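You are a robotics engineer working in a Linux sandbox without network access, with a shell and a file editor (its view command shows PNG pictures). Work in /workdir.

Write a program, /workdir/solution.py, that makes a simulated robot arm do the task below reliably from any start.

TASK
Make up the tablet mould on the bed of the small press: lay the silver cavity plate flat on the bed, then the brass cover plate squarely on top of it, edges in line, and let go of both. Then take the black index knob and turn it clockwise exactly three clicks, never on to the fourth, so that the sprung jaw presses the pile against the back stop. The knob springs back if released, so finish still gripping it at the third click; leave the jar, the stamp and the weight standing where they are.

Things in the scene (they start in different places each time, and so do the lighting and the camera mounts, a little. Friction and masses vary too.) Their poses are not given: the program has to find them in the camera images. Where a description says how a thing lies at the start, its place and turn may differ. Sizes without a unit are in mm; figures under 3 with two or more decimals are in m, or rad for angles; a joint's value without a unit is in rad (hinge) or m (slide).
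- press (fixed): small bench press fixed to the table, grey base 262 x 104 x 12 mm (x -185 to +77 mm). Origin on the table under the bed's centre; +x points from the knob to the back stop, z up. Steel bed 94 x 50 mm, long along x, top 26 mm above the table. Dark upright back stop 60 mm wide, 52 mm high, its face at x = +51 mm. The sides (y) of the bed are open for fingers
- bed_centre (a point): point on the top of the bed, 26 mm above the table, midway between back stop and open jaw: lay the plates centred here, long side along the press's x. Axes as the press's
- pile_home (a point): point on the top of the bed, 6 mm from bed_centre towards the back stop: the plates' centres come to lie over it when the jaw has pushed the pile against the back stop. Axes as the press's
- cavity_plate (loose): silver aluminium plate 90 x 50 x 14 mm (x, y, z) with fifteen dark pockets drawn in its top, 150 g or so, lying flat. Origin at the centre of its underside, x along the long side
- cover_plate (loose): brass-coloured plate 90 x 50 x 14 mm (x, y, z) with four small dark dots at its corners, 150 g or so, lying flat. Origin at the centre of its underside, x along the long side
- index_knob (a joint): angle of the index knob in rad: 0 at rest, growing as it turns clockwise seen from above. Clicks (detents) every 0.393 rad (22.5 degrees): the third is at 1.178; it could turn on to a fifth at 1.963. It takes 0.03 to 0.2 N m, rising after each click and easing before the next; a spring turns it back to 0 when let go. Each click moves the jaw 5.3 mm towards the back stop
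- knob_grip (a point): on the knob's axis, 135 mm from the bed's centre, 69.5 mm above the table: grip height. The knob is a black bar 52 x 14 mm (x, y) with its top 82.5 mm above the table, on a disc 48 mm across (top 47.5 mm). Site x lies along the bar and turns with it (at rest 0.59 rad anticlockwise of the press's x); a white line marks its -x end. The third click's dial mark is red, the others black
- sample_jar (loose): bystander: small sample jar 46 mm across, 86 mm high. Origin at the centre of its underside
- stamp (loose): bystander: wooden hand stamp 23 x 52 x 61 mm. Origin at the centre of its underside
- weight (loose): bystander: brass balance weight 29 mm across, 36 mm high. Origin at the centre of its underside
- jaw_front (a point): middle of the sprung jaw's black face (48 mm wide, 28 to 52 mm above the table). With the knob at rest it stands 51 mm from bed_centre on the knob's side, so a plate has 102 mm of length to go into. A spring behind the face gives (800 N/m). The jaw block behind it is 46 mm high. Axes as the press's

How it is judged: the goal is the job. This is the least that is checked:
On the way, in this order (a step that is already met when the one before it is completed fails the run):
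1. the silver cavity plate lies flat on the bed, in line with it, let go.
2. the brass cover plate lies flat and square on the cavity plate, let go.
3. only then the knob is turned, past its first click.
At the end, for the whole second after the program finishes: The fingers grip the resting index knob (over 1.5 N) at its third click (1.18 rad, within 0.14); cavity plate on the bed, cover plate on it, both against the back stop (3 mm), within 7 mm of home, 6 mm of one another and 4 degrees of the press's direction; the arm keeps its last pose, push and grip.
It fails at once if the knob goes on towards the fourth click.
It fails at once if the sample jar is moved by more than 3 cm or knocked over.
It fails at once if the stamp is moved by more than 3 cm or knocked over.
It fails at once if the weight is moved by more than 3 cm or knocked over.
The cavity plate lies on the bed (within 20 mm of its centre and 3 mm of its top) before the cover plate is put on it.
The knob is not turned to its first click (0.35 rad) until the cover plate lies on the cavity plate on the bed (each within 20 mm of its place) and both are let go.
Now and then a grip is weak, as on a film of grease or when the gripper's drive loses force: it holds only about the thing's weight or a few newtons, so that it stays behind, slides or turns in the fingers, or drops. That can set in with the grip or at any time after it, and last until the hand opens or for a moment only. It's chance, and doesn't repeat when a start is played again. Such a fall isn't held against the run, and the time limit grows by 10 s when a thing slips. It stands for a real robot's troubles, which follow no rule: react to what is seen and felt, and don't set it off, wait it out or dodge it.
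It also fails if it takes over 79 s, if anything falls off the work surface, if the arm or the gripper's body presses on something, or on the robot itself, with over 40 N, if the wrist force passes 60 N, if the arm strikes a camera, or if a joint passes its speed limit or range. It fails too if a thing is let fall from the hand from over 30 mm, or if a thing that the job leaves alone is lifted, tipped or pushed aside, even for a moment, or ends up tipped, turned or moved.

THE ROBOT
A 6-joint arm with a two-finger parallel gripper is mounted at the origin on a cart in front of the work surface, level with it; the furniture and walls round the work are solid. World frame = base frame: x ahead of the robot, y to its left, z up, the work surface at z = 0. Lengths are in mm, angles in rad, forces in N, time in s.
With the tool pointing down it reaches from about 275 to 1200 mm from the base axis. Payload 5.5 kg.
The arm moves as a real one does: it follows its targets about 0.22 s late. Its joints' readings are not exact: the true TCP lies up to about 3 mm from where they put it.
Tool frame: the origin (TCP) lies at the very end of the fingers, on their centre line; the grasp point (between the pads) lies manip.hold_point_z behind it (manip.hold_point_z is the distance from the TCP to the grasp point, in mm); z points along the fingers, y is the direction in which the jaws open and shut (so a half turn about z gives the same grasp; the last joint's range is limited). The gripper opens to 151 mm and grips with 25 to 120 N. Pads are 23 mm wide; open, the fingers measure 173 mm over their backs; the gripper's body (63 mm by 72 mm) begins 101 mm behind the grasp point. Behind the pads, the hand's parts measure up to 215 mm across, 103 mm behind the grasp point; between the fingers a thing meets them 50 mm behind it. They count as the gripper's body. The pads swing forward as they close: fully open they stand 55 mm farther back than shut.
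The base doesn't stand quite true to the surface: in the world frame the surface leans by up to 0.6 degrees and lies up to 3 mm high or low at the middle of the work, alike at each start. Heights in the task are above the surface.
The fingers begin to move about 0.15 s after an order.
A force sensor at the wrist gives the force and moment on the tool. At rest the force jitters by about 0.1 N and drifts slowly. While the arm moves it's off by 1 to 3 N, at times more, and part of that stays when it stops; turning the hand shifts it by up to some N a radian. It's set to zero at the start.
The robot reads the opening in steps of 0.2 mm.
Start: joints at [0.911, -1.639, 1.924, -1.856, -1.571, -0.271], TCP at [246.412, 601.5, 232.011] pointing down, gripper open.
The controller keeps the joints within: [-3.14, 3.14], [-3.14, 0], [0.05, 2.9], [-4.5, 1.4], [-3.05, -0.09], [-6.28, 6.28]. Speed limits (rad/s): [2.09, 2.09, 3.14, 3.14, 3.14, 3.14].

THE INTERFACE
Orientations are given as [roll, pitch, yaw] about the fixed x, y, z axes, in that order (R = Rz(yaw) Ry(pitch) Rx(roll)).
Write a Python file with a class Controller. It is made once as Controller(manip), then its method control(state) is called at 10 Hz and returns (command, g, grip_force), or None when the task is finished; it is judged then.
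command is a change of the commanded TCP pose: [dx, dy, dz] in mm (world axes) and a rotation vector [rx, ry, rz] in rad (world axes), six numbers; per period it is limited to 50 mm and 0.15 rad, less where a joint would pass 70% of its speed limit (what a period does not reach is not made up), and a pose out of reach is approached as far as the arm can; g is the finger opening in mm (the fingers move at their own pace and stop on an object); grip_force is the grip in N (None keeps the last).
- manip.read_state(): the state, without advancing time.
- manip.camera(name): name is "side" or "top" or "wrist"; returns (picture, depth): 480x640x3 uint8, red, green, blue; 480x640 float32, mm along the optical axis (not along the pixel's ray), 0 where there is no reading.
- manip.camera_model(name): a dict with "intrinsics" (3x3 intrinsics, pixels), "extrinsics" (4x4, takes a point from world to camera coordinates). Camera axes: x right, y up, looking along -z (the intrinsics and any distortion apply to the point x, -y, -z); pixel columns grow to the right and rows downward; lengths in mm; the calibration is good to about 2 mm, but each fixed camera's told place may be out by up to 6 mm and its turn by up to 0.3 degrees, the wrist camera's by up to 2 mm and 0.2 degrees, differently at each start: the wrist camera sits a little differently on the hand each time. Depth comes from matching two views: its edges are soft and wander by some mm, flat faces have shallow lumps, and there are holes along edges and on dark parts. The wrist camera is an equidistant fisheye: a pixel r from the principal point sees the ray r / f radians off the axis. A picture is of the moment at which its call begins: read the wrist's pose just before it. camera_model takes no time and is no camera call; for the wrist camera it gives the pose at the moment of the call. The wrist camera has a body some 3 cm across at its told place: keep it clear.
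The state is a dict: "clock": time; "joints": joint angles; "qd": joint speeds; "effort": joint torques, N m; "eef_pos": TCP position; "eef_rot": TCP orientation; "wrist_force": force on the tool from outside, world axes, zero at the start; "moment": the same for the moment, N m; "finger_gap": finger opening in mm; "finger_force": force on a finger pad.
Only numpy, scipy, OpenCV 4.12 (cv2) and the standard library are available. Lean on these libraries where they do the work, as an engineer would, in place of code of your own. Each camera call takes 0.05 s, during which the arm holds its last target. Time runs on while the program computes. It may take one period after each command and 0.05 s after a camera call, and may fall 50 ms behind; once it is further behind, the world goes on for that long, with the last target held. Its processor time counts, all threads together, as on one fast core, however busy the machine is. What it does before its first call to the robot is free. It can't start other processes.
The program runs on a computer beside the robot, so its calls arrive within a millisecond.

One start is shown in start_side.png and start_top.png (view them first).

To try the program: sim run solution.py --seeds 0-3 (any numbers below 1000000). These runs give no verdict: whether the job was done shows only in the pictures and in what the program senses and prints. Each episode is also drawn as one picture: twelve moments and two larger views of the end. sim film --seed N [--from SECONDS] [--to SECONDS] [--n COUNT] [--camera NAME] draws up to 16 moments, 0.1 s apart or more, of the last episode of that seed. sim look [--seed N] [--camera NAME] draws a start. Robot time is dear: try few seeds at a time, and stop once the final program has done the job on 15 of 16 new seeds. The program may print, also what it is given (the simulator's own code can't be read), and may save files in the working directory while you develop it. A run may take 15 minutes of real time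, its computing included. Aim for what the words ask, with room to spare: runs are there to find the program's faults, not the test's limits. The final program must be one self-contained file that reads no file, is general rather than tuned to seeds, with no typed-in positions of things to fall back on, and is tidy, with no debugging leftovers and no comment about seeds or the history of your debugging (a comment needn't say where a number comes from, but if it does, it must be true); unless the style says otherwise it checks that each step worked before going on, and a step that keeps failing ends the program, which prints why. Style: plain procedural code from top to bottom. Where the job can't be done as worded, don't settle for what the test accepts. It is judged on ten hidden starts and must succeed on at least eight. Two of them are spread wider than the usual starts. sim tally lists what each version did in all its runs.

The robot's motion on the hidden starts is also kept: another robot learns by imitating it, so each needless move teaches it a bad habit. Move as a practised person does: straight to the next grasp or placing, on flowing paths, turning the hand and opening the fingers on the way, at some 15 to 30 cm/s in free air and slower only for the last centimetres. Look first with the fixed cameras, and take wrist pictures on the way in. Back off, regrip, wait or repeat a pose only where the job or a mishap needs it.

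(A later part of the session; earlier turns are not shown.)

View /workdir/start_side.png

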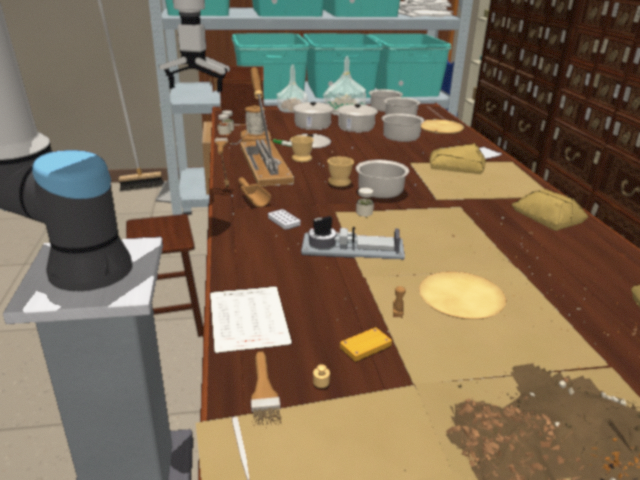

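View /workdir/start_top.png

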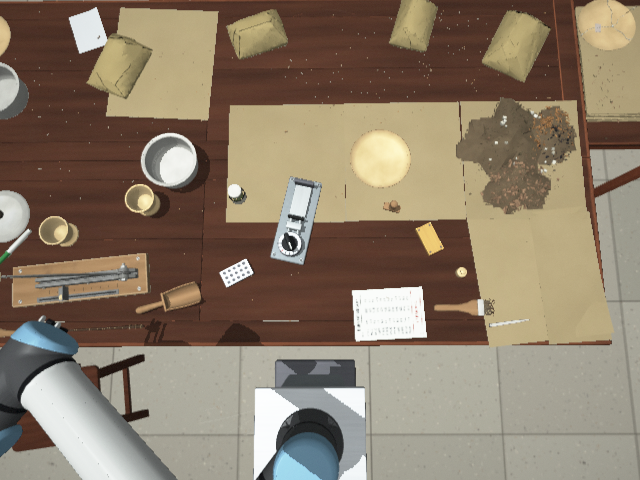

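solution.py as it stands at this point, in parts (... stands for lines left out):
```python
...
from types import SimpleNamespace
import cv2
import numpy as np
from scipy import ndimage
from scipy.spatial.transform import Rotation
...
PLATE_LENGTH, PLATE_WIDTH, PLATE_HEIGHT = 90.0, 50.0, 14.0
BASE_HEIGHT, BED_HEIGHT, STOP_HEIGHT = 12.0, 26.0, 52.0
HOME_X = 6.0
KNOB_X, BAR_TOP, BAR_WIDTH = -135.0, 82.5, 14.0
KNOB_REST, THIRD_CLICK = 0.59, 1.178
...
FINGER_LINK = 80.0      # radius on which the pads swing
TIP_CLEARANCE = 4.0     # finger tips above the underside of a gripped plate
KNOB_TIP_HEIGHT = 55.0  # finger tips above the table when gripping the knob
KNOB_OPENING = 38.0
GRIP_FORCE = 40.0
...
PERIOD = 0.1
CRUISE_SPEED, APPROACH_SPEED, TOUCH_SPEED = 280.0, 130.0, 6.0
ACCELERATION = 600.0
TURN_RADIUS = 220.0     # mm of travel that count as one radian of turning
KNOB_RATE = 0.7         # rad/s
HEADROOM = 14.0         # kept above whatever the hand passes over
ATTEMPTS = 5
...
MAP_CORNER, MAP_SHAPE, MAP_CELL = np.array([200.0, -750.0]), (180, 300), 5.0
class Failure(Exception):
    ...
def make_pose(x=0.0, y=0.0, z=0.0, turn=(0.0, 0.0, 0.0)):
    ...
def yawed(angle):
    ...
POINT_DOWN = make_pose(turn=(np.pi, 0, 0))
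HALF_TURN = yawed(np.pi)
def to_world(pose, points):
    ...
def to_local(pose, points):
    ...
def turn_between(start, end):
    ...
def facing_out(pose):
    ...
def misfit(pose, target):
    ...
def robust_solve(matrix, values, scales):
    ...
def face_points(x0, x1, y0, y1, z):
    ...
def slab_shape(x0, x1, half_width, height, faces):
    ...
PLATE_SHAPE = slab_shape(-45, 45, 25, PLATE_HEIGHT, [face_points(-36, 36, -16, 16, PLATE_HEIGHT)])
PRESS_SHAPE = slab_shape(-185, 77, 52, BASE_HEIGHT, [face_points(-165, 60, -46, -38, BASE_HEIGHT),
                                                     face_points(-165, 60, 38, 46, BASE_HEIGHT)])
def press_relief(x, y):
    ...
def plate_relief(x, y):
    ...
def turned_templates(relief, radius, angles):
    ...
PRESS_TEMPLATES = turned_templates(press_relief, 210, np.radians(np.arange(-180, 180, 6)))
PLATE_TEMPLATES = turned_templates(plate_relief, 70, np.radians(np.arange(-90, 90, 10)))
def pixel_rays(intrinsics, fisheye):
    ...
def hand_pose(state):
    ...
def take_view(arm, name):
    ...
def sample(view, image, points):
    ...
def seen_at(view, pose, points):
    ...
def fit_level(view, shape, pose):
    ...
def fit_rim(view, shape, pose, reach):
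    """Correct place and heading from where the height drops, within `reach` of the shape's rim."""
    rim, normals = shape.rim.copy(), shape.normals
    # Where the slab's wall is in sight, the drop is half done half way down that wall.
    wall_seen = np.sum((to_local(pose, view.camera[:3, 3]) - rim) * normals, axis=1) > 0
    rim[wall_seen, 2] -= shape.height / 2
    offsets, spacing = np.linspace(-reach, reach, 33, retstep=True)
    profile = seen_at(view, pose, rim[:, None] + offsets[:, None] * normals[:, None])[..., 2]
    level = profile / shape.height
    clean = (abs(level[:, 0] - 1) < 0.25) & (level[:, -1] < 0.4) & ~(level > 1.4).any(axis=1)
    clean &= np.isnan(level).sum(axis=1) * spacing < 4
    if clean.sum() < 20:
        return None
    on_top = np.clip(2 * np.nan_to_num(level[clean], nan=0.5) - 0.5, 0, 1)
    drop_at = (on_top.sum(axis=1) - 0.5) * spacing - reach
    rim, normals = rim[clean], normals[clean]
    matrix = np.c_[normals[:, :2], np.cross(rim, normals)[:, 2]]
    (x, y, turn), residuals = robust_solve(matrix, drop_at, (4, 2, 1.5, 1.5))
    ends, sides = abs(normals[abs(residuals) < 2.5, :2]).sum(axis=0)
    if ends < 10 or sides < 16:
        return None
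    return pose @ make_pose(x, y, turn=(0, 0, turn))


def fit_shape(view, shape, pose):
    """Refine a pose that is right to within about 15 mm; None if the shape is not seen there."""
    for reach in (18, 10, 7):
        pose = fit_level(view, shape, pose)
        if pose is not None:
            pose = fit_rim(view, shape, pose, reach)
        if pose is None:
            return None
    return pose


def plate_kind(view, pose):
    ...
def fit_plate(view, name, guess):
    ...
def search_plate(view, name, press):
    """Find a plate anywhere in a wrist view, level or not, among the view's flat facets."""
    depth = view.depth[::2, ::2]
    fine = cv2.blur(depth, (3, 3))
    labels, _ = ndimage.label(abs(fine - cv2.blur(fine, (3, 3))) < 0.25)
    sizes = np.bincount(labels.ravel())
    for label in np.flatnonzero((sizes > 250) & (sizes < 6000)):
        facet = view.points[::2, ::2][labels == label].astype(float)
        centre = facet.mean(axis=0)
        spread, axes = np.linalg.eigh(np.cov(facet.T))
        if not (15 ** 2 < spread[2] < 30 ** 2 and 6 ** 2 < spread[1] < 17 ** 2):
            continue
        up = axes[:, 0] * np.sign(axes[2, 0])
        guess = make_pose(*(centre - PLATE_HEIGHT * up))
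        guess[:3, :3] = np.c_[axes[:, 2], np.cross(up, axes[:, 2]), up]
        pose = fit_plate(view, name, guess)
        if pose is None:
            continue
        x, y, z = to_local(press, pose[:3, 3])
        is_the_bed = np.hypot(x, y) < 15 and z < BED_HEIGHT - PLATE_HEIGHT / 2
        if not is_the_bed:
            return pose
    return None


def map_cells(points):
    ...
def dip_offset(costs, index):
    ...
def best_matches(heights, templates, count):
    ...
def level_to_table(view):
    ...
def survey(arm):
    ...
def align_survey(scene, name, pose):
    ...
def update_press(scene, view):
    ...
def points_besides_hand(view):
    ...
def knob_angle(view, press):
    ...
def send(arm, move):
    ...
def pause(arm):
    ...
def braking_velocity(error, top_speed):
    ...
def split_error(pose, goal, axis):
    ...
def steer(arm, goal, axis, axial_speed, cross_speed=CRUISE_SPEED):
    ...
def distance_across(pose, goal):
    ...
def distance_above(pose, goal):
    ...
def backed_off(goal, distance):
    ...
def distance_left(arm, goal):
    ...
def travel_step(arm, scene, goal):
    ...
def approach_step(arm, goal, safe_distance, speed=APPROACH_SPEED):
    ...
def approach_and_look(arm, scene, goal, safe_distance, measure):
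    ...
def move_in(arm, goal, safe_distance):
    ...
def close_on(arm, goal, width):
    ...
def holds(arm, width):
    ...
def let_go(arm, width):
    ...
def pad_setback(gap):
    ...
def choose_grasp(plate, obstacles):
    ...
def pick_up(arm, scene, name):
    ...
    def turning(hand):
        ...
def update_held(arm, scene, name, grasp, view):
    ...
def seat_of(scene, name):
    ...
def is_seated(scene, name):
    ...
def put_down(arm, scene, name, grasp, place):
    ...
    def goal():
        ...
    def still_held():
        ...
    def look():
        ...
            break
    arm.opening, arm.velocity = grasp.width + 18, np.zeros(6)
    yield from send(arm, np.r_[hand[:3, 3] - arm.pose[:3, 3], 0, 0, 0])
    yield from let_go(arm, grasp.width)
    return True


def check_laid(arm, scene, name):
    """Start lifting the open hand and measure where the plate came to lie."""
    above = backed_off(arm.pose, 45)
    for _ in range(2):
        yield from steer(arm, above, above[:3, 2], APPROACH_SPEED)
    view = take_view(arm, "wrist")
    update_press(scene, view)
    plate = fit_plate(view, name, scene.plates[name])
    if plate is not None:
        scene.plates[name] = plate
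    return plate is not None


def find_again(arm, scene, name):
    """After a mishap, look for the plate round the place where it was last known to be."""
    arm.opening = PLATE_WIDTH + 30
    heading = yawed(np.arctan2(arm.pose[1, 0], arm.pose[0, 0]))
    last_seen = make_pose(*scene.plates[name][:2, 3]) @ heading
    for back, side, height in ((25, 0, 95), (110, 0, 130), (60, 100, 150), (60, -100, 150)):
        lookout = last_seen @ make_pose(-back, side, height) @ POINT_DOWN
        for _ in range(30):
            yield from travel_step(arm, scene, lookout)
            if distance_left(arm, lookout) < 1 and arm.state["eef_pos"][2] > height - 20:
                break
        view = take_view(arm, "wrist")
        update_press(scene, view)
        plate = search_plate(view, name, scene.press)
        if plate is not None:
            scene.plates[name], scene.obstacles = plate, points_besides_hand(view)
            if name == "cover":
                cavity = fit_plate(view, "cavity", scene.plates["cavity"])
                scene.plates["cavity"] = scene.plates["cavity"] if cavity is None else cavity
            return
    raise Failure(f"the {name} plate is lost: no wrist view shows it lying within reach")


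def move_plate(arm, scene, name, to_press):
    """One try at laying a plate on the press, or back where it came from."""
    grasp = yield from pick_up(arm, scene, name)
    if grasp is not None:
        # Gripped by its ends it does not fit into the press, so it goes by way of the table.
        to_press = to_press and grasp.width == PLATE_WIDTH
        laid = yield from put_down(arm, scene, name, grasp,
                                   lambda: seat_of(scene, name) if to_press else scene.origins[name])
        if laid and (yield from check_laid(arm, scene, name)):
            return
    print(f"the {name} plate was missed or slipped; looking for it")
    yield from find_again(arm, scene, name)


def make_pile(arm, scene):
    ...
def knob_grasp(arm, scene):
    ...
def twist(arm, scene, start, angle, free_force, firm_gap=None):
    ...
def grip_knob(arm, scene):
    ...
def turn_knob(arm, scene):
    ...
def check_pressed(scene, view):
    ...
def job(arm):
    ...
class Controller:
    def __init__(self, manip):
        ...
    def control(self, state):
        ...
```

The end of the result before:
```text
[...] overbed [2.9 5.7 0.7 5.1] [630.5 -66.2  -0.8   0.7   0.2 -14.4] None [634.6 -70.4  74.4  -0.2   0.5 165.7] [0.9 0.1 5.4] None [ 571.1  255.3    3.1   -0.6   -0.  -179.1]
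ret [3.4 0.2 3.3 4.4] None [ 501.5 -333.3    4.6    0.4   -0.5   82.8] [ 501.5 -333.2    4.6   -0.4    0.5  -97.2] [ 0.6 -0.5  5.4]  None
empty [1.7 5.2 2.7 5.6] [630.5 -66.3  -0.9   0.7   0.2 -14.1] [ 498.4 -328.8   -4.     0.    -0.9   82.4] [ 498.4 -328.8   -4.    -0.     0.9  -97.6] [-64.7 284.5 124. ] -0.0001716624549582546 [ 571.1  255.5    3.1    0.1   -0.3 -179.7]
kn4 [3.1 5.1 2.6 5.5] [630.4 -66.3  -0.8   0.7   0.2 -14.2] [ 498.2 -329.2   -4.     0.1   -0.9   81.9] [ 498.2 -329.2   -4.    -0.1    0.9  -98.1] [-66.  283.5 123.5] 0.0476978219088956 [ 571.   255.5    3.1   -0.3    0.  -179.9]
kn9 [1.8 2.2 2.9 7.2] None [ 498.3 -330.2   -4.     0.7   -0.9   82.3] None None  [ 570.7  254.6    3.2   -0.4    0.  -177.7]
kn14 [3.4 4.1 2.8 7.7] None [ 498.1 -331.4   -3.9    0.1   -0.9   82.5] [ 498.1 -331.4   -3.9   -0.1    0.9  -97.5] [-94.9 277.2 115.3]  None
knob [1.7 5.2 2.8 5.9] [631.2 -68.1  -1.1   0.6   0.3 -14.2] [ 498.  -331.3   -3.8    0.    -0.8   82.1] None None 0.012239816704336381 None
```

```bash
cd /workdir; python3 - <<'E'
s=open('solution.py').read()
s=s.replace("depth = view.depth[::2, ::2]\n","depth = np.nan_to_num(view.depth[::2, ::2])\n")
s=s.replace("labels, _ = ndimage.label(abs(fine - cv2.blur(fine, (3, 3))) < 0.25)","labels, _ = ndimage.label((abs(fine - cv2.blur(fine, (3, 3))) < 0.25) & (depth > 0))")
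s=s.replace('''    if clean.sum() < 20:
        return None
''','''    if clean.sum() < 20:
        return None, False
''')
s=s.replace('''    if ends < 10 or sides < 16:
        return None
    return pose @ make_pose(x, y, turn=(0, 0, turn))
''','''    return pose @ make_pose(x, y, turn=(0, 0, turn)), ends >= 10 and sides >= 16
''')
s=s.replace('''    """Correct place and heading from where the height drops, within `reach` of the shape's rim."""
''','''    """Correct place and heading from where the height drops, within `reach` of the shape's rim.

    Also tells whether enough of the rim was found to trust the result.
    """
''')
s=s.replace('''        if pose is not None:
            pose = fit_rim(view, shape, pose, reach)
        if pose is None:
            return None
    return pose
''','''        if pose is not None:
            pose, trusted = fit_rim(view, shape, pose, reach)
        if pose is None:
            return None
    return pose if trusted else None
''').replace("(18, 10, 7)","(18, 11, 7, 6)")
open('solution.py','w').write(s)
E
python3 off.py | tail -30
cat > hooks.py <<'E'

# ---- dev hooks
import pickle, os, builtins
np.set_printoptions(precision=1,suppress=True,linewidth=200)
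_LOG=[];_PICS=[];_A=[None]
def _show(p):
    if p is None: return None
    return np.r_[p[:3,3],Rotation.from_matrix(p[:3,:3]).as_euler('xyz',degrees=True)]
def _t(): return '%.1f'%_A[0].state['clock']
def _wrapg(n,after=None):
    f=globals()[n]
    def g(*a,**k):
        _A[0].tag=n;t=_t();r=yield from f(*a,**k)
        print(t,_t(),n,r if isinstance(r,(bool,np.bool_)) or r is None else 'ok',after(*a,**k) if after else '');return r
    globals()[n]=g
_wrapg('pick_up',lambda arm,sc,n:(n,_show(sc.plates[n]),arm.state['finger_gap']))
_wrapg('put_down',lambda arm,sc,n,g,p:(_show(g.held),_show(sc.press)))
_wrapg('check_laid',lambda arm,sc,n:_show(np.linalg.inv(seat_of(sc,n))@sc.plates[n]))
_wrapg('find_again',lambda arm,sc,n:_show(np.linalg.inv(sc.press)@sc.plates[n]))
_wrapg('grip_knob',lambda arm,sc:_show(sc.press));_wrapg('twist',lambda arm,*a:(arm.state['finger_gap'],arm.state['finger_force'],arm.state['wrist_force']))
_tv=take_view
def take_view(arm,name):
    v=_tv(arm,name)
    _PICS.append((arm.state['clock'],getattr(arm,'tag',''),v.picture,v.depth,v.camera,v.intrinsics,v.hand,v.gap));return v
_ka=knob_angle
def knob_angle(v,p):
    r=_ka(v,p);print('knob angle',r,_show(fit_shape(v,PRESS_SHAPE,p)));return r
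_C=Controller
class Controller(_C):
    def control(s,st):
        _A[0]=s.arm;r=_C.control(s,st)
        _LOG.append((getattr(s.arm,'tag',''),st,s.arm.pose.copy(),s.arm.opening))
        if len(_LOG)==1: s.fn='/workdir/logs/%03d.pkl'%len([f for f in os.listdir('/workdir/logs') if f.endswith('pkl')]);print(s.fn)
        if r is None or np.linalg.norm(st['wrist_force'])>40 or len(_LOG)==1: pickle.dump((_LOG,_PICS if r is None else []),open(s.fn,'wb'))
        return r
E
cat > run.sh <<'E'
mkdir -p logs; cat solution.py hooks.py $2 > dev.py; sim run dev.py --seeds $1
E
cat > lg.py <<'E'
import pickle,sys,numpy as np
from scipy.spatial.transform import Rotation as R
np.set_printoptions(precision=1,suppress=True,linewidth=200)
L,P=pickle.load(open('logs/%03d.pkl'%int(sys.argv[1]),'rb'));a,b=map(float,sys.argv[2:4]) if len(sys.argv)>2 else (0,99)
pl=None
for t,s,p,o in L:
    v=0 if pl is None else np.linalg.norm(s['eef_pos']-pl['eef_pos'])/(s['clock']-pl['clock']);pl=s
    if a<=s['clock']<=b: print('%5.2f %-9s'%(s['clock'],t[:9]),p[:3,3],s['eef_pos'],'v%3.0f yaw%.3f'%(v,s['eef_rot'][2]),s['wrist_force'],'mz%.2f g%.0f %.1f f%.1f'%(s['moment'][2],o,s['finger_gap'],s['finger_force']))
E
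bash run.sh 0; python3 lg.py 0
```

```text
go4 [1.8 7.7 0.1 3.4] [632.  -39.9  -3.5 -17.7   0.2 -14.7] None None None None None
go9 [1.9 6.8 0.1 3.7] [624.2 -72.3  -3.9  -0.9   0.4 -14.5] None None None None None
go14 [ 3.4  7.2  0.1 10.3] [625.5 -71.6  -3.8  -0.1   0.4 -14.2] None None None None [ 565.6  250.    -1.7   -0.4   -0.7 -178.7]
go19 [2.9 8.5 1.7 9.9] [627.  -70.7  -2.6   0.2   0.3 -14.3] None None None 0.0005689372088794054 [ 568.7  251.1    0.1   -0.6   -0.4 -179.2]
go24 [ 3.3  6.9  0.1 13.3] [630.9 -70.5  -1.3   0.5   0.3 -14.4] None None None 0.009309712841295004 None
go29 [ 1.5  6.4  3.4 14.1] [632.8 -71.   -0.4   0.5   0.3 -14.4] [ 497.5 -333.5   -2.1   -0.1   -0.4   83.7] [ 497.5 -333.5   -2.1    0.1    0.4  -96.3] [-115.7   47.   111.3] None None
go34 [3.6 0.3 4.6 6.1] None [ 498.5 -332.7   -1.8    0.4   -0.3   83.8] [ 498.5 -332.7   -1.8   -0.4    0.3  -96.2] [-19.8   4.9  95.2]  None
above [1.9 0.2 4.1 6.1] None [ 498.9 -332.9   -1.7    0.3   -0.3   83.1] [ 498.9 -332.9   -1.7   -0.3    0.3  -96.9] [ 0.5 -3.2 91.7]  None
gap75 [3.  0.2 4.  2.7] None [ 498.7 -332.3   -1.7    0.4   -0.3   83.3] None None  None
gap50 [ 1.6  0.2  4.4 10.5] None [ 498.4 -332.2   -1.8    0.5   -0.4   83.8] None None  None
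gap30 [3.3 0.2 5.  6. ] None [ 498.7 -332.2   -1.8    0.4   -0.3   83.7] [ 498.7 -332.2   -1.8   -0.4    0.3  -96.3] [-30.3 -90.2  61.8]  None
gap14 [1.8 0.2 4.5 5.9] None [ 498.6 -332.2   -1.8    0.4   -0.6   83.6] [ 498.6 -332.2   -1.8   -0.4    0.6  -96.4] [-30.2 -90.2  61.8]  None
gap0 [3.3 0.3 4.6 5.9] None [ 498.5 -332.1   -1.8    0.3   -0.4   83.6] [ 498.5 -332.1   -1.8   -0.3    0.4  -96.4] [-30.1 -90.4  61.8]  None
above45 [2.2 0.2 4.4 6. ] None [ 499.  -332.8   -1.7   -0.1   -0.4   83.8] [ 499.  -332.8   -1.7    0.1    0.4  -96.2] [ 0.8 -3.3 46.7]  None
at [3.7 0.3 5.3 5.6] None [ 498.9 -332.8   -1.8    0.3   -0.6   83.7] [ 498.9 -332.8   -1.8   -0.3    0.6  -96.3] [ 0.8 -3.2  5. ]  None
closed [1.9 0.3 4.8 6.1] None [ 502.1 -333.8   -1.9    0.3   -0.6   83. ] [ 502.1 -333.8   -1.9   -0.3    0.6  -97. ] [ 0.6 -0.4  5.4]  None
lift5 [3.7 0.3 4.8 6.2] None [ 501.7 -333.1   12.4    0.1   -0.7   82.8] [ 501.7 -333.1   12.4   -0.2    0.7  -97.2] [ 0.8 -0.3  5.4]  None
lift11 [2.1 0.3 0.1 7.6] None None [ 502.  -333.3   77.3   -0.3    0.5  -97.2] [ 0.8 -0.2  5.4]  None
carry4 [4.1 0.2 0.1 7.5] None None [ 504.5 -327.6   93.8   -0.2    0.5  -99.2] [ 1.1 -0.2  5.4]  None
carry9 [2.  0.2 0.1 7.8] None None [ 525.9 -285.8   90.8   -0.3    0.6 -114.5] [ 0.9 -0.3  5.4]  None
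carry14 [ 3.7  7.8  0.7 12.3] [632.5 -69.5   0.1   0.6   0.3 -14.3] None [ 563.8 -211.6   85.2   -0.1    0.6 -141.9] [ 1.1 -0.3  5.4] -0.0044949232682997 None
carry19 [ 1.7  7.4  0.6 10. ] [630.6 -68.   -0.3   0.6   0.2 -14.2] None [ 602.9 -133.8   79.4   -0.2    0.5 -171.1] [ 0.8 -0.3  5.4] 0.0047356977293323554 None
carry24 [3.7 7.3 0.6 6. ] [630.3 -66.7  -0.7   0.7   0.2 -14.6] None [628.8 -81.6  75.4  -0.1   0.5 169.4] [ 0.7 -0.2  5.4] None [ 571.1  255.     3.3   -0.6   -0.2 -179.7]
overbed [2.5 7.1 0.7 5.8] [630.5 -66.2  -0.8   0.7   0.2 -14.5] None [634.6 -70.3  74.4  -0.2   0.5 165.6] [0.9 0.1 5.4] None [ 571.1  255.3    3.1   -0.6   -0.  -179.1]
ret [3.2 0.3 4.8 5.1] None [ 501.5 -333.3    4.6    0.4   -0.5   82.9] [ 501.5 -333.3    4.6   -0.4    0.5  -97.1] [ 0.6 -0.4  5.4]  None
empty [2.2 6.9 3.4 9.5] [630.5 -66.3  -0.9   0.8   0.2 -14.1] [ 498.4 -328.8   -4.     0.    -0.9   82.4] [ 498.4 -328.8   -4.    -0.     0.9  -97.6] [-64.7 284.5 124. ] -9.626376212279464e-05 [ 571.1  255.5    3.1    0.1   -0.3 -179.7]
kn4 [3.3 7.4 3.7 9.8] [630.4 -66.3  -0.8   0.7   0.2 -14.2] [ 498.2 -329.2   -4.     0.1   -0.9   81.9] [ 498.2 -329.2   -4.    -0.1    0.9  -98.1] [-66.  283.5 123.5] 0.0472785821469649 [ 571.   255.5    3.1   -0.3    0.  -179.9]
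kn9 [ 1.6  7.1  3.6 17.5] [629.6 -66.6  -1.    0.6   0.3 -14.5] [ 498.3 -330.2   -4.     0.7   -0.9   82.3] [ 498.3 -330.2   -4.    -0.7    0.9  -97.7] [-77.7 275.6 119.9] 0.030748484643492557 [ 570.7  254.6    3.2   -0.4    0.  -177.7]
kn14 [ 3.3  7.7  3.8 13.4] [631.9 -67.8  -1.1   0.7   0.3 -14.1] [ 498.1 -331.4   -3.9    0.1   -0.9   82.5] [ 498.1 -331.4   -3.9   -0.1    0.9  -97.5] [-94.9 277.2 115.3] 0.006544320412899318 None
knob [ 1.7  7.4  3.7 15.2] [631.2 -68.1  -1.1   0.6   0.3 -14.2] [ 498.  -331.3   -3.8    0.    -0.8   82.1] [ 498.  -331.3   -3.8   -0.     0.8  -97.9] [-100.7  278.6  113.8] 0.011746789429792792 None
seed 0: ran (14.07 s, 0.42 s of it while the program computed)
  peaks (forces smoothed over 0.04 s; joint_speed as a share of its limit): {'wrist_N': 14.06, 'joint_speed': 0.41}
  printed:
    /workdir/logs/000.pkl
    0.0 5.4 pick_up ok ('cavity', array([ 498.6, -332.7,   -1.9,    0.7,   -0.6,   83.7]), 48.192)
    5.4 9.3 put_down True (array([ -0.3,  -0.1,   0.8, 179.6,  -0.1,   0.4]), array([630.4, -67.1,  -0.8,   0.7,   0.3, -13.8]))
    9.3 9.5 check_laid False [-0.1  0.1 -0.  -0.   0.1  0.2]
    the cavity plate was missed or slipped; looking for it
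    stopped: the cavity plate is lost: no wrist view shows it lying within reach
seed 0 drawn, picture: /workdir/pics/film_15_0.png
1 run
 0.00 pick_up   [248.8 592.8 232. ] [246.4 601.5 232. ] v  0 yaw1.182 [0. 0. 0.] mz0.00 g72 150.7 f0.0
 0.57 pick_up   [253.5 575.5 232. ] [246.5 601.2 232. ] v  1 yaw1.182 [-0.2  0.8 -0.3] mz-0.00 g72 150.7 f0.0
 0.67 pick_up   [260.6 549.5 232. ] [247.5 597.7 232. ] v 36 yaw1.183 [-0.5  1.6  0.2] mz-0.00 g72 146.3 f0.0
 0.77 pick_up   [267.9 522.5 232. ] [250.1 588.1 232. ] v 99 yaw1.186 [-1.6  1.3  0.7] mz-0.00 g72 134.4 f0.0
 0.87 pick_up   [275.2 495.5 232. ] [255.  571.5 232.2] v173 yaw1.190 [-0.6  0.7 -0.5] mz0.01 g72 118.7 f0.0
 0.97 pick_up   [282.5 468.5 232. ] [261.4 549.5 232.4] v229 yaw1.195 [-1.1  0.  -0.7] mz0.00 g72 100.0 f0.0
 1.07 pick_up   [289.9 441.5 232. ] [268.4 524.7 232.6] v258 yaw1.202 [-0.3  1.6 -0.3] mz-0.00 g72 80.6 f0.0
 1.17 pick_up   [297.2 414.6 232. ] [275.7 498.6 232.7] v271 yaw1.208 [ 0.3  0.1 -0.6] mz0.00 g72 72.0 f0.0
 1.27 pick_up   [304.5 387.6 232. ] [283.  471.9 232.7] v276 yaw1.215 [-0.5  0.4 -0.1] mz0.01 g72 72.0 f0.0
 1.37 pick_up   [311.9 360.6 232. ] [290.4 445.1 232.7] v278 yaw1.222 [-0.2  1.6 -0.7] mz0.00 g72 72.0 f0.0
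 1.47 pick_up   [319.2 333.6 232. ] [297.8 418.1 232.7] v279 yaw1.229 [ 0.   0.1 -0.3] mz0.01 g72 72.0 f0.0
 1.57 pick_up   [326.5 306.6 232. ] [305.2 391.2 232.7] v280 yaw1.235 [-0.7  0.2  0. ] mz-0.02 g72 72.0 f0.0
 1.67 pick_up   [333.9 279.6 232. ] [312.5 364.2 232.6] v280 yaw1.242 [ 0.4 -0.4  0.1] mz-0.01 g72 72.0 f0.0
 1.77 pick_up   [341.2 252.7 232. ] [319.9 337.3 232.6] v279 yaw1.249 [-0.4  1.5 -0.6] mz0.00 g72 72.0 f0.0
 1.87 pick_up   [348.5 225.7 232. ] [327.3 310.3 232.5] v279 yaw1.256 [ 0.4 -0.1  0. ] mz-0.00 g72 72.0 f0.0
 1.97 pick_up   [355.9 198.7 232. ] [334.6 283.4 232.5] v279 yaw1.263 [ 0.7 -0.6 -0.3] mz-0.00 g72 72.0 f0.0
 2.07 pick_up   [363.2 171.7 232. ] [341.9 256.5 232.4] v279 yaw1.270 [ 0.1 -0.4 -0.4] mz0.01 g72 72.0 f0.0
 2.17 pick_up   [370.5 144.7 232. ] [349.3 229.6 232.3] v279 yaw1.277 [-0.7  0.2 -0.4] mz-0.00 g72 72.0 f0.0
 2.27 pick_up   [377.9 117.8 232. ] [356.6 202.7 232.2] v278 yaw1.283 [-0.3  0.7  0.6] mz-0.02 g72 72.0 f0.0
 2.37 pick_up   [385.2  90.8 225.5] [363.9 175.9 232.2] v278 yaw1.290 [-0.7  0.3 -0.3] mz-0.01 g72 72.0 f0.0
 2.47 pick_up   [392.5  63.8 217.2] [371.3 149.  231.9] v279 yaw1.297 [-0.2  0.5  0.6] mz-0.00 g72 72.0 f0.0
 2.57 pick_up   [399.9  36.8 208.3] [378.7 122.1 229.5] v280 yaw1.304 [-0.2 -0.1  1. ] mz-0.00 g72 72.0 f0.0
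 2.67 pick_up   [407.2   9.8 199. ] [386.   95.3 224.3] v283 yaw1.311 [-0.1  0.3  0.1] mz0.01 g72 72.0 f0.0
 2.77 pick_up   [414.5 -17.1 189.4] [393.4  68.4 217.2] v287 yaw1.318 [ 0.7  1.5 -0.8] mz0.00 g72 72.0 f0.0
 2.87 pick_up   [421.9 -44.1 179.8] [400.7  41.5 209. ] v291 yaw1.324 [-0.  -0.5  0.4] mz-0.00 g72 72.0 f0.0
 2.97 pick_up   [429.2 -71.1 170.1] [408.   14.6 200.1] v293 yaw1.331 [0.3 0.6 0.7] mz-0.00 g72 72.0 f0.0
 3.07 pick_up   [436.5 -98.1 160.4] [415.3 -12.4 190.8] v294 yaw1.338 [-0.3  0.7  0.3] mz0.01 g72 72.0 f0.0
 3.17 pick_up   [ 443.8 -125.1  150.6] [422.6 -39.4 181.4] v295 yaw1.345 [-0.7  0.1 -0.5] mz-0.00 g72 72.0 f0.0
 3.27 pick_up   [ 451.2 -152.   140.8] [429.9 -66.4 171.8] v295 yaw1.352 [ 0.2 -0.   0.6] mz-0.01 g72 72.0 f0.0
 3.37 pick_up   [ 458.5 -179.   131. ] [437.2 -93.4 162.2] v296 yaw1.359 [-0.3 -0.7 -0.1] mz0.00 g72 72.0 f0.0
 3.47 pick_up   [ 465.8 -206.   121.3] [ 444.4 -120.4  152.6] v296 yaw1.366 [-0.3  0.1 -0. ] mz-0.00 g72 72.0 f0.0
 3.57 pick_up   [ 473.2 -233.   111.5] [ 451.6 -147.4  142.9] v296 yaw1.372 [-0.1 -1.  -0.2] mz-0.01 g72 72.0 f0.0
 3.67 pick_up   [ 480.5 -260.   101.7] [ 458.9 -174.4  133.2] v296 yaw1.379 [-0.6 -0.  -0.3] mz-0.01 g72 72.0 f0.0
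 3.77 pick_up   [ 487.2 -284.8   91.9] [ 466.1 -201.4  123.6] v296 yaw1.386 [-0.  -0.3  0.4] mz-0.01 g72 72.0 f0.0
 3.87 pick_up   [ 492.6 -304.4   82.5] [ 473.3 -228.4  113.9] v295 yaw1.393 [ 0.5  0.3 -0.3] mz-0.00 g72 72.0 f0.0
 3.97 pick_up   [ 496.5 -318.9   74.1] [ 480.3 -254.4  104.1] v287 yaw1.400 [-0.3 -0.4 -0.4] mz-0.01 g72 72.0 f0.0
 4.07 pick_up   [ 499.1 -328.4   61.1] [ 486.4 -278.    94.4] v262 yaw1.405 [ 0.1 -1.1  1. ] mz-0.00 g72 72.0 f0.0
 4.17 pick_up   [ 500.3 -332.8   48.1] [ 491.5 -297.6   85. ] v224 yaw1.410 [-0.1 -1.9  0.3] mz-0.00 g72 72.0 f0.0
 4.27 pick_up   [ 499.3 -333.    35.1] [ 495.4 -312.8   74.4] v189 yaw1.414 [ 0.3 -1.4  0.6] mz0.00 g72 72.0 f0.0
 4.42 pick_up   [ 498.9 -332.9   22.1] [ 498.6 -326.1   57.8] v143 yaw1.419 [-0.8 -0.1  0.1] mz-0.01 g72 72.0 f0.0
 4.52 pick_up   [ 498.8 -332.8    9.1] [ 499.3 -330.1   47.5] v110 yaw1.431 [ 0.  -0.2 -0. ] mz0.00 g72 72.0 f0.0
 4.62 pick_up   [ 498.7 -332.7    0.8] [ 499.3 -331.9   36. ] v117 yaw1.445 [-0.1 -0.5  0.2] mz0.01 g72 72.0 f0.0
 4.72 pick_up   [ 498.6 -332.7   -1.9] [ 499.2 -332.6   23.7] v123 yaw1.453 [-0.4 -0.5 -0.1] mz0.00 g72 72.0 f0.0
 4.82 pick_up   [ 498.6 -332.7   -1.9] [ 498.9 -332.7   12.8] v109 yaw1.458 [-0.1 -0.1 -0.9] mz-0.00 g72 72.0 f0.0
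 4.92 pick_up   [ 498.6 -332.7   -1.9] [ 498.7 -332.6    5.3] v 75 yaw1.460 [ 0.   0.1 -0.5] mz-0.00 g72 72.0 f0.0
 5.02 pick_up   [ 498.6 -332.7   -1.9] [ 498.6 -332.6    1.3] v 41 yaw1.460 [-0.1 -0.2 -0.4] mz-0.01 g40 72.0 f0.0
 5.12 pick_up   [ 498.6 -332.7   -1.9] [ 498.6 -332.6   -0.5] v 18 yaw1.461 [-0.5  0.1 -0.2] mz-0.01 g40 72.0 f0.0
 5.22 pick_up   [ 498.6 -332.7   -1.9] [ 498.6 -332.6   -1.3] v  8 yaw1.461 [-0.2 -0.2 -0. ] mz0.01 g40 65.7 f0.0
 5.32 pick_up   [ 498.6 -332.7   -1.9] [ 498.7 -332.7   -1.6] v  3 yaw1.461 [4.6 1.9 7.2] mz-0.01 g40 49.7 f3.7
 5.42 put_down  [ 498.6 -332.7    7.1] [ 499.  -333.1   -1.2] v  7 yaw1.461 [-1.9  2.7 11.8] mz-0.03 g40 48.2 f42.1
 5.52 put_down  [ 498.6 -332.7   25.1] [ 498.9 -333.    -1. ] v  2 yaw1.461 [-0.2 -0.6 -1.4] mz0.02 g40 48.0 f41.6
 5.62 put_down  [ 501.2 -327.6   43.4] [ 498.4 -332.4    1.9] v 30 yaw1.461 [-0.6  0.4 -2.8] mz0.01 g40 48.0 f41.6
 5.72 put_down  [ 506.3 -317.7   59.4] [ 498.5 -332.2   11.1] v 93 yaw1.460 [-0.2 -1.1 -2. ] mz-0.01 g40 48.0 f41.6
 5.82 put_down  [ 513.3 -303.9   69.6] [ 499.8 -330.5   25.1] v141 yaw1.447 [-0.5 -1.3 -1.5] mz0.01 g40 48.0 f41.6
 5.92 put_down  [ 521.1 -288.5   71.2] [ 502.8 -325.3   40.6] v166 yaw1.412 [-0.1 -1.2 -0.5] mz0.01 g40 48.0 f41.7
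 6.02 put_down  [ 529.1 -272.8   71.2] [ 507.6 -316.3   54.3] v171 yaw1.355 [-0.5 -0.4  0.1] mz0.01 g40 48.0 f41.7
 6.12 put_down  [ 537.1 -257.1   71.2] [ 513.9 -304.1   63.2] v164 yaw1.278 [-0.6 -0.1 -0.5] mz0.01 g40 48.0 f41.7
 6.22 put_down  [ 545.1 -241.3   71.2] [ 521.  -290.    67.7] v165 yaw1.190 [-0.5 -1.6 -0.5] mz-0.00 g40 48.0 f41.7
 6.32 put_down  [ 553.1 -225.6   71.2] [ 528.5 -274.9   69.7] v170 yaw1.096 [-1.1 -0.9 -0.5] mz0.00 g40 48.0 f41.7
 6.42 put_down  [ 561.1 -209.9   71.2] [ 536.3 -259.4   70.5] v173 yaw0.999 [-1.2  0.3 -2.1] mz0.01 g40 48.0 f41.7
 6.52 put_down  [ 569.1 -194.2   71.2] [ 544.2 -243.8   70.9] v175 yaw0.901 [-1.2 -1.  -2. ] mz0.00 g40 48.0 f41.7
 6.62 put_down  [ 577.1 -178.4   71.2] [ 552.2 -228.1   71. ] v176 yaw0.803 [-0.1  0.1 -1.5] mz0.00 g40 48.0 f41.7
 6.72 put_down  [ 585.  -162.7   71.2] [ 560.2 -212.4   71.1] v176 yaw0.704 [ 0.9 -0.8 -0.6] mz-0.01 g40 48.0 f41.7
 6.82 put_down  [ 593.  -147.    71.2] [ 568.1 -196.7   71.1] v176 yaw0.606 [ 0.5 -0.7 -1.7] mz-0.00 g40 48.0 f41.6
 6.92 put_down  [ 601.  -131.3   71.2] [ 576.1 -181.1   71.1] v176 yaw0.507 [-0.8 -0.1 -0.7] mz-0.00 g40 48.0 f41.6
 7.02 put_down  [ 609.  -115.5   71.2] [ 584.1 -165.3   71.1] v176 yaw0.408 [ 0.1 -0.4 -1. ] mz0.00 g40 48.0 f41.6
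 7.12 put_down  [617.  -99.8  71.2] [ 592.1 -149.6   71.1] v176 yaw0.309 [-0.   0.3 -0.8] mz-0.01 g40 48.0 f41.6
 7.22 put_down  [622.1 -88.4  68. ] [ 600.1 -133.9   71.1] v176 yaw0.210 [ 0.1  0.3 -1.6] mz-0.01 g40 48.0 f41.6
 7.37 put_down  [626.  -79.7  68. ] [ 610.9 -112.5   71. ] v160 yaw0.076 [ 1.1  0.2 -1. ] mz-0.02 g40 48.0 f41.6
 7.47 put_down  [628.8 -73.6  68. ] [ 616.2 -101.2   70. ] v125 yaw0.000 [ 0.1  0.4 -1.5] mz-0.00 g40 48.0 f41.6
 7.57 put_down  [630.3 -70.3  70.4] [620.8 -91.1  68.9] v112 yaw-0.072 [ 0.9  0.1 -2.2] mz-0.01 g40 48.0 f41.6
 7.67 put_down  [630.9 -68.8  64.7] [624.6 -82.7  68.4] v 92 yaw-0.133 [ 0.1  0.  -2.3] mz-0.01 g40 48.0 f41.6
 7.77 put_down  [630.6 -69.5  55.7] [627.4 -76.6  68.7] v 67 yaw-0.178 [ 0.5  0.1 -0.9] mz0.00 g40 48.0 f41.6
 7.87 put_down  [630.6 -69.3  46.7] [629.3 -72.7  67.3] v 46 yaw-0.208 [ 0.8 -0.2 -0.4] mz-0.01 g40 48.0 f41.6
 7.97 put_down  [630.6 -69.2  40.9] [630.2 -70.8  62.6] v 52 yaw-0.222 [ 0.5 -0.4 -0.8] mz-0.01 g40 48.0 f41.6
 8.07 put_down  [630.6 -67.8  36.4] [630.4 -69.9  55.6] v 70 yaw-0.228 [ 0.2 -0.  -1.4] mz-0.01 g40 48.0 f41.7
 8.22 put_down  [630.7 -67.7  30. ] [630.4 -69.3  46.1] v 64 yaw-0.231 [ 0.1 -0.4 -1.4] mz-0.01 g40 48.0 f41.7
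 8.32 put_down  [630.7 -67.7  29. ] [630.5 -68.8  41.4] v 47 yaw-0.232 [ 0.4 -0.8 -1.1] mz-0.00 g40 48.0 f41.7
 8.42 put_down  [630.7 -67.7  28.4] [630.5 -68.2  36.3] v 50 yaw-0.232 [ 0.3 -0.6 -1.5] mz-0.01 g40 48.0 f41.7
 8.52 put_down  [630.7 -67.7  27.8] [630.4 -67.9  32.4] v 39 yaw-0.233 [ 0.3 -0.3 -1.8] mz-0.01 g40 48.0 f41.7
 8.62 put_down  [630.7 -67.7  27.2] [630.4 -67.7  30.2] v 23 yaw-0.233 [ 0.5 -1.  -1.7] mz-0.01 g40 48.0 f41.7
 8.72 put_down  [630.7 -67.6  26.6] [630.5 -67.7  28.9] v 13 yaw-0.233 [ 0.5 -0.7 -1.2] mz-0.01 g40 48.0 f41.7
 8.82 put_down  [630.7 -67.6  26. ] [630.5 -67.6  28. ] v  9 yaw-0.233 [ 0.4 -0.5 -1.7] mz-0.01 g40 48.0 f41.7
 8.92 put_down  [630.7 -67.6  25.4] [630.5 -67.6  27.2] v  7 yaw-0.233 [ 0.4 -0.6 -1.3] mz-0.01 g40 48.0 f41.7
 9.02 put_down  [630.7 -67.6  24.8] [630.5 -67.6  26.6] v  6 yaw-0.233 [ 0.4 -0.7 -1.2] mz-0.01 g40 48.0 f41.7
 9.12 put_down  [630.5 -67.6  26. ] [630.5 -67.6  26. ] v  6 yaw-0.233 [-1.6 -0.3  4.7] mz0.01 g68 48.0 f42.2
 9.22 put_down  [630.5 -67.6  26. ] [630.9 -67.7  25.8] v  4 yaw-0.233 [-0.7 -0.3  5.4] mz0.00 g68 48.0 f42.5
 9.32 check_lai [630.5 -67.8  35. ] [630.7 -67.6  25.6] v  2 yaw-0.233 [ 0.4 -0.6  0. ] mz-0.02 g68 54.5 f0.0
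 9.42 check_lai [630.5 -68.   48. ] [630.5 -67.6  26. ] v  4 yaw-0.233 [ 0.5 -0.7 -0.5] mz-0.02 g68 67.8 f0.0
 9.52 find_agai [622.8 -66.1  64.9] [630.3 -67.6  29.4] v 34 yaw-0.233 [ 0.2 -0.5 -1.1] mz0.00 g80 68.0 f0.0
 9.67 find_agai [612.2 -63.3  80.2] [630.3 -67.9  40.7] v 75 yaw-0.233 [ 1.3 -1.3 -0.1] mz-0.02 g80 68.0 f0.0
 9.77 find_agai [606.6 -61.8  90.2] [627.3 -67.2  51. ] v107 yaw-0.233 [ 1.  -0.6 -0.4] mz-0.02 g80 74.3 f0.0
 9.87 find_agai [606.  -61.7  95. ] [621.3 -65.7  64. ] v144 yaw-0.233 [ 0.3 -0.8 -0.1] mz-0.01 g80 80.1 f0.0
 9.97 find_agai [597.4 -59.6 103.4] [614.8 -64.   76.4] v141 yaw-0.233 [-1.   0.  -0.1] mz0.00 g80 80.1 f0.0
10.12 find_agai [580.5 -55.6 114.8] [608.7 -62.4  89. ] v 94 yaw-0.233 [ 1.4 -0.6 -0.5] mz-0.00 g80 80.1 f0.0
10.22 find_agai [558.7 -50.4 125. ] [603.5 -61.2  95.8] v 86 yaw-0.233 [ 0.9 -0.5 -0.5] mz-0.00 g80 80.1 f0.0
10.32 find_agai [542.1 -46.5 129.9] [593.7 -58.9 104.3] v133 yaw-0.233 [ 1.5 -1.4 -0.3] mz-0.00 g80 80.1 f0.0
10.42 find_agai [530.7 -43.8 130. ] [578.7 -55.4 113.9] v181 yaw-0.233 [ 0.8 -0.4  0.8] mz0.01 g80 80.1 f0.0
10.52 find_agai [524.3 -42.3 130. ] [562.2 -51.4 122. ] v188 yaw-0.233 [ 0.3 -1.   0.8] mz-0.00 g80 80.1 f0.0
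10.62 find_agai [523.3 -42.  130. ] [547.3 -47.9 126.7] v160 yaw-0.233 [ 0.2 -1.1  0.4] mz-0.00 g80 80.1 f0.0
10.72 find_agai [527.8 -35.6 133.5] [536.2 -45.2 128.8] v117 yaw-0.233 [-0.2 -0.8  1.3] mz-0.00 g80 80.1 f0.0
10.87 find_agai [538.  -22.9 140. ] [527.4 -42.7 129.8] v 61 yaw-0.233 [-0.6 -1.1 -0.2] mz-0.00 g80 80.1 f0.0
10.97 find_agai [554.3  -3.7 147.5] [526.9 -39.6 131.3] v 35 yaw-0.233 [-0.2 -1.3 -0.7] mz-0.01 g80 80.1 f0.0
11.07 find_agai [569.4  13.9 150. ] [531.4 -32.5 134.9] v 90 yaw-0.233 [-0.1 -1.7 -1. ] mz-0.02 g80 80.1 f0.0
11.17 find_agai [581.   27.4 150. ] [541.1 -20.6 140.3] v164 yaw-0.233 [-1.2 -0.7 -0.2] mz-0.00 g80 80.1 f0.0
11.27 find_agai [589.2  36.9 150. ] [554.   -5.7 145.2] v203 yaw-0.233 [ 0.1 -0.7  0.9] mz-0.00 g80 80.1 f0.0
11.37 find_agai [593.9  42.4 150. ] [566.7   9.3 148.1] v199 yaw-0.233 [ 0.6 -0.7  0.2] mz-0.02 g80 80.1 f0.0
11.47 find_agai [595.   43.7 150. ] [577.5  22.2 149.3] v169 yaw-0.233 [ 0.9 -0.4 -0.9] mz0.00 g80 80.1 f0.0
11.57 find_agai [593.8  36.3 150. ] [585.5  32.  149.8] v127 yaw-0.233 [ 0.7  0.2 -0.1] mz-0.01 g80 80.1 f0.0
11.72 find_agai [590.3  20.2 150. ] [592.   39.7 150. ] v 67 yaw-0.233 [0.9 0.  0.1] mz-0.01 g80 80.1 f0.0
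11.82 find_agai [584.3  -4.6 150. ] [593.1  38.8 150. ] v 15 yaw-0.233 [0.6 0.5 0.1] mz-0.00 g80 80.1 f0.0
11.92 find_agai [577.7 -31.8 150. ] [592.2  31.1 150. ] v 77 yaw-0.233 [1.6 0.8 0.6] mz0.00 g80 80.1 f0.0
12.02 find_agai [571.1 -59.  150. ] [589.2  15.8 150. ] v156 yaw-0.233 [ 0.8 -0.  -0.6] mz-0.01 g80 80.1 f0.0
12.12 find_agai [564.5 -86.3 150. ] [584.6  -5.5 150.1] v218 yaw-0.233 [ 0.9 -0.3  0.2] mz-0.01 g80 80.1 f0.0
12.22 find_agai [ 558.9 -109.5  150. ] [579.  -30.  150.1] v252 yaw-0.233 [ 0.7 -0.9  0.6] mz0.00 g80 80.1 f0.0
12.32 find_agai [ 554.5 -127.7  150. ] [572.9 -56.  150.1] v267 yaw-0.233 [ 0.8 -0.4 -0.3] mz-0.01 g80 80.1 f0.0
12.42 find_agai [ 551.3 -140.6  150. ] [566.9 -81.1 150.1] v258 yaw-0.233 [-0.6  0.1  0.1] mz-0.00 g80 80.1 f0.0
12.52 find_agai [ 549.4 -148.5  150. ] [ 561.3 -103.2  150. ] v228 yaw-0.233 [ 0.  -0.2 -0.2] mz-0.01 g80 80.1 f0.0
12.62 find_agai [ 548.8 -150.9  150. ] [ 556.7 -121.3  150. ] v186 yaw-0.233 [-0.1 -1.   0.6] mz-0.01 g80 80.1 f0.0
12.72 find_agai [ 548.8 -150.9  150. ] [ 553.2 -134.6  150. ] v138 yaw-0.233 [-0.1 -1.9 -0.2] mz-0.01 g80 80.1 f0.0
```

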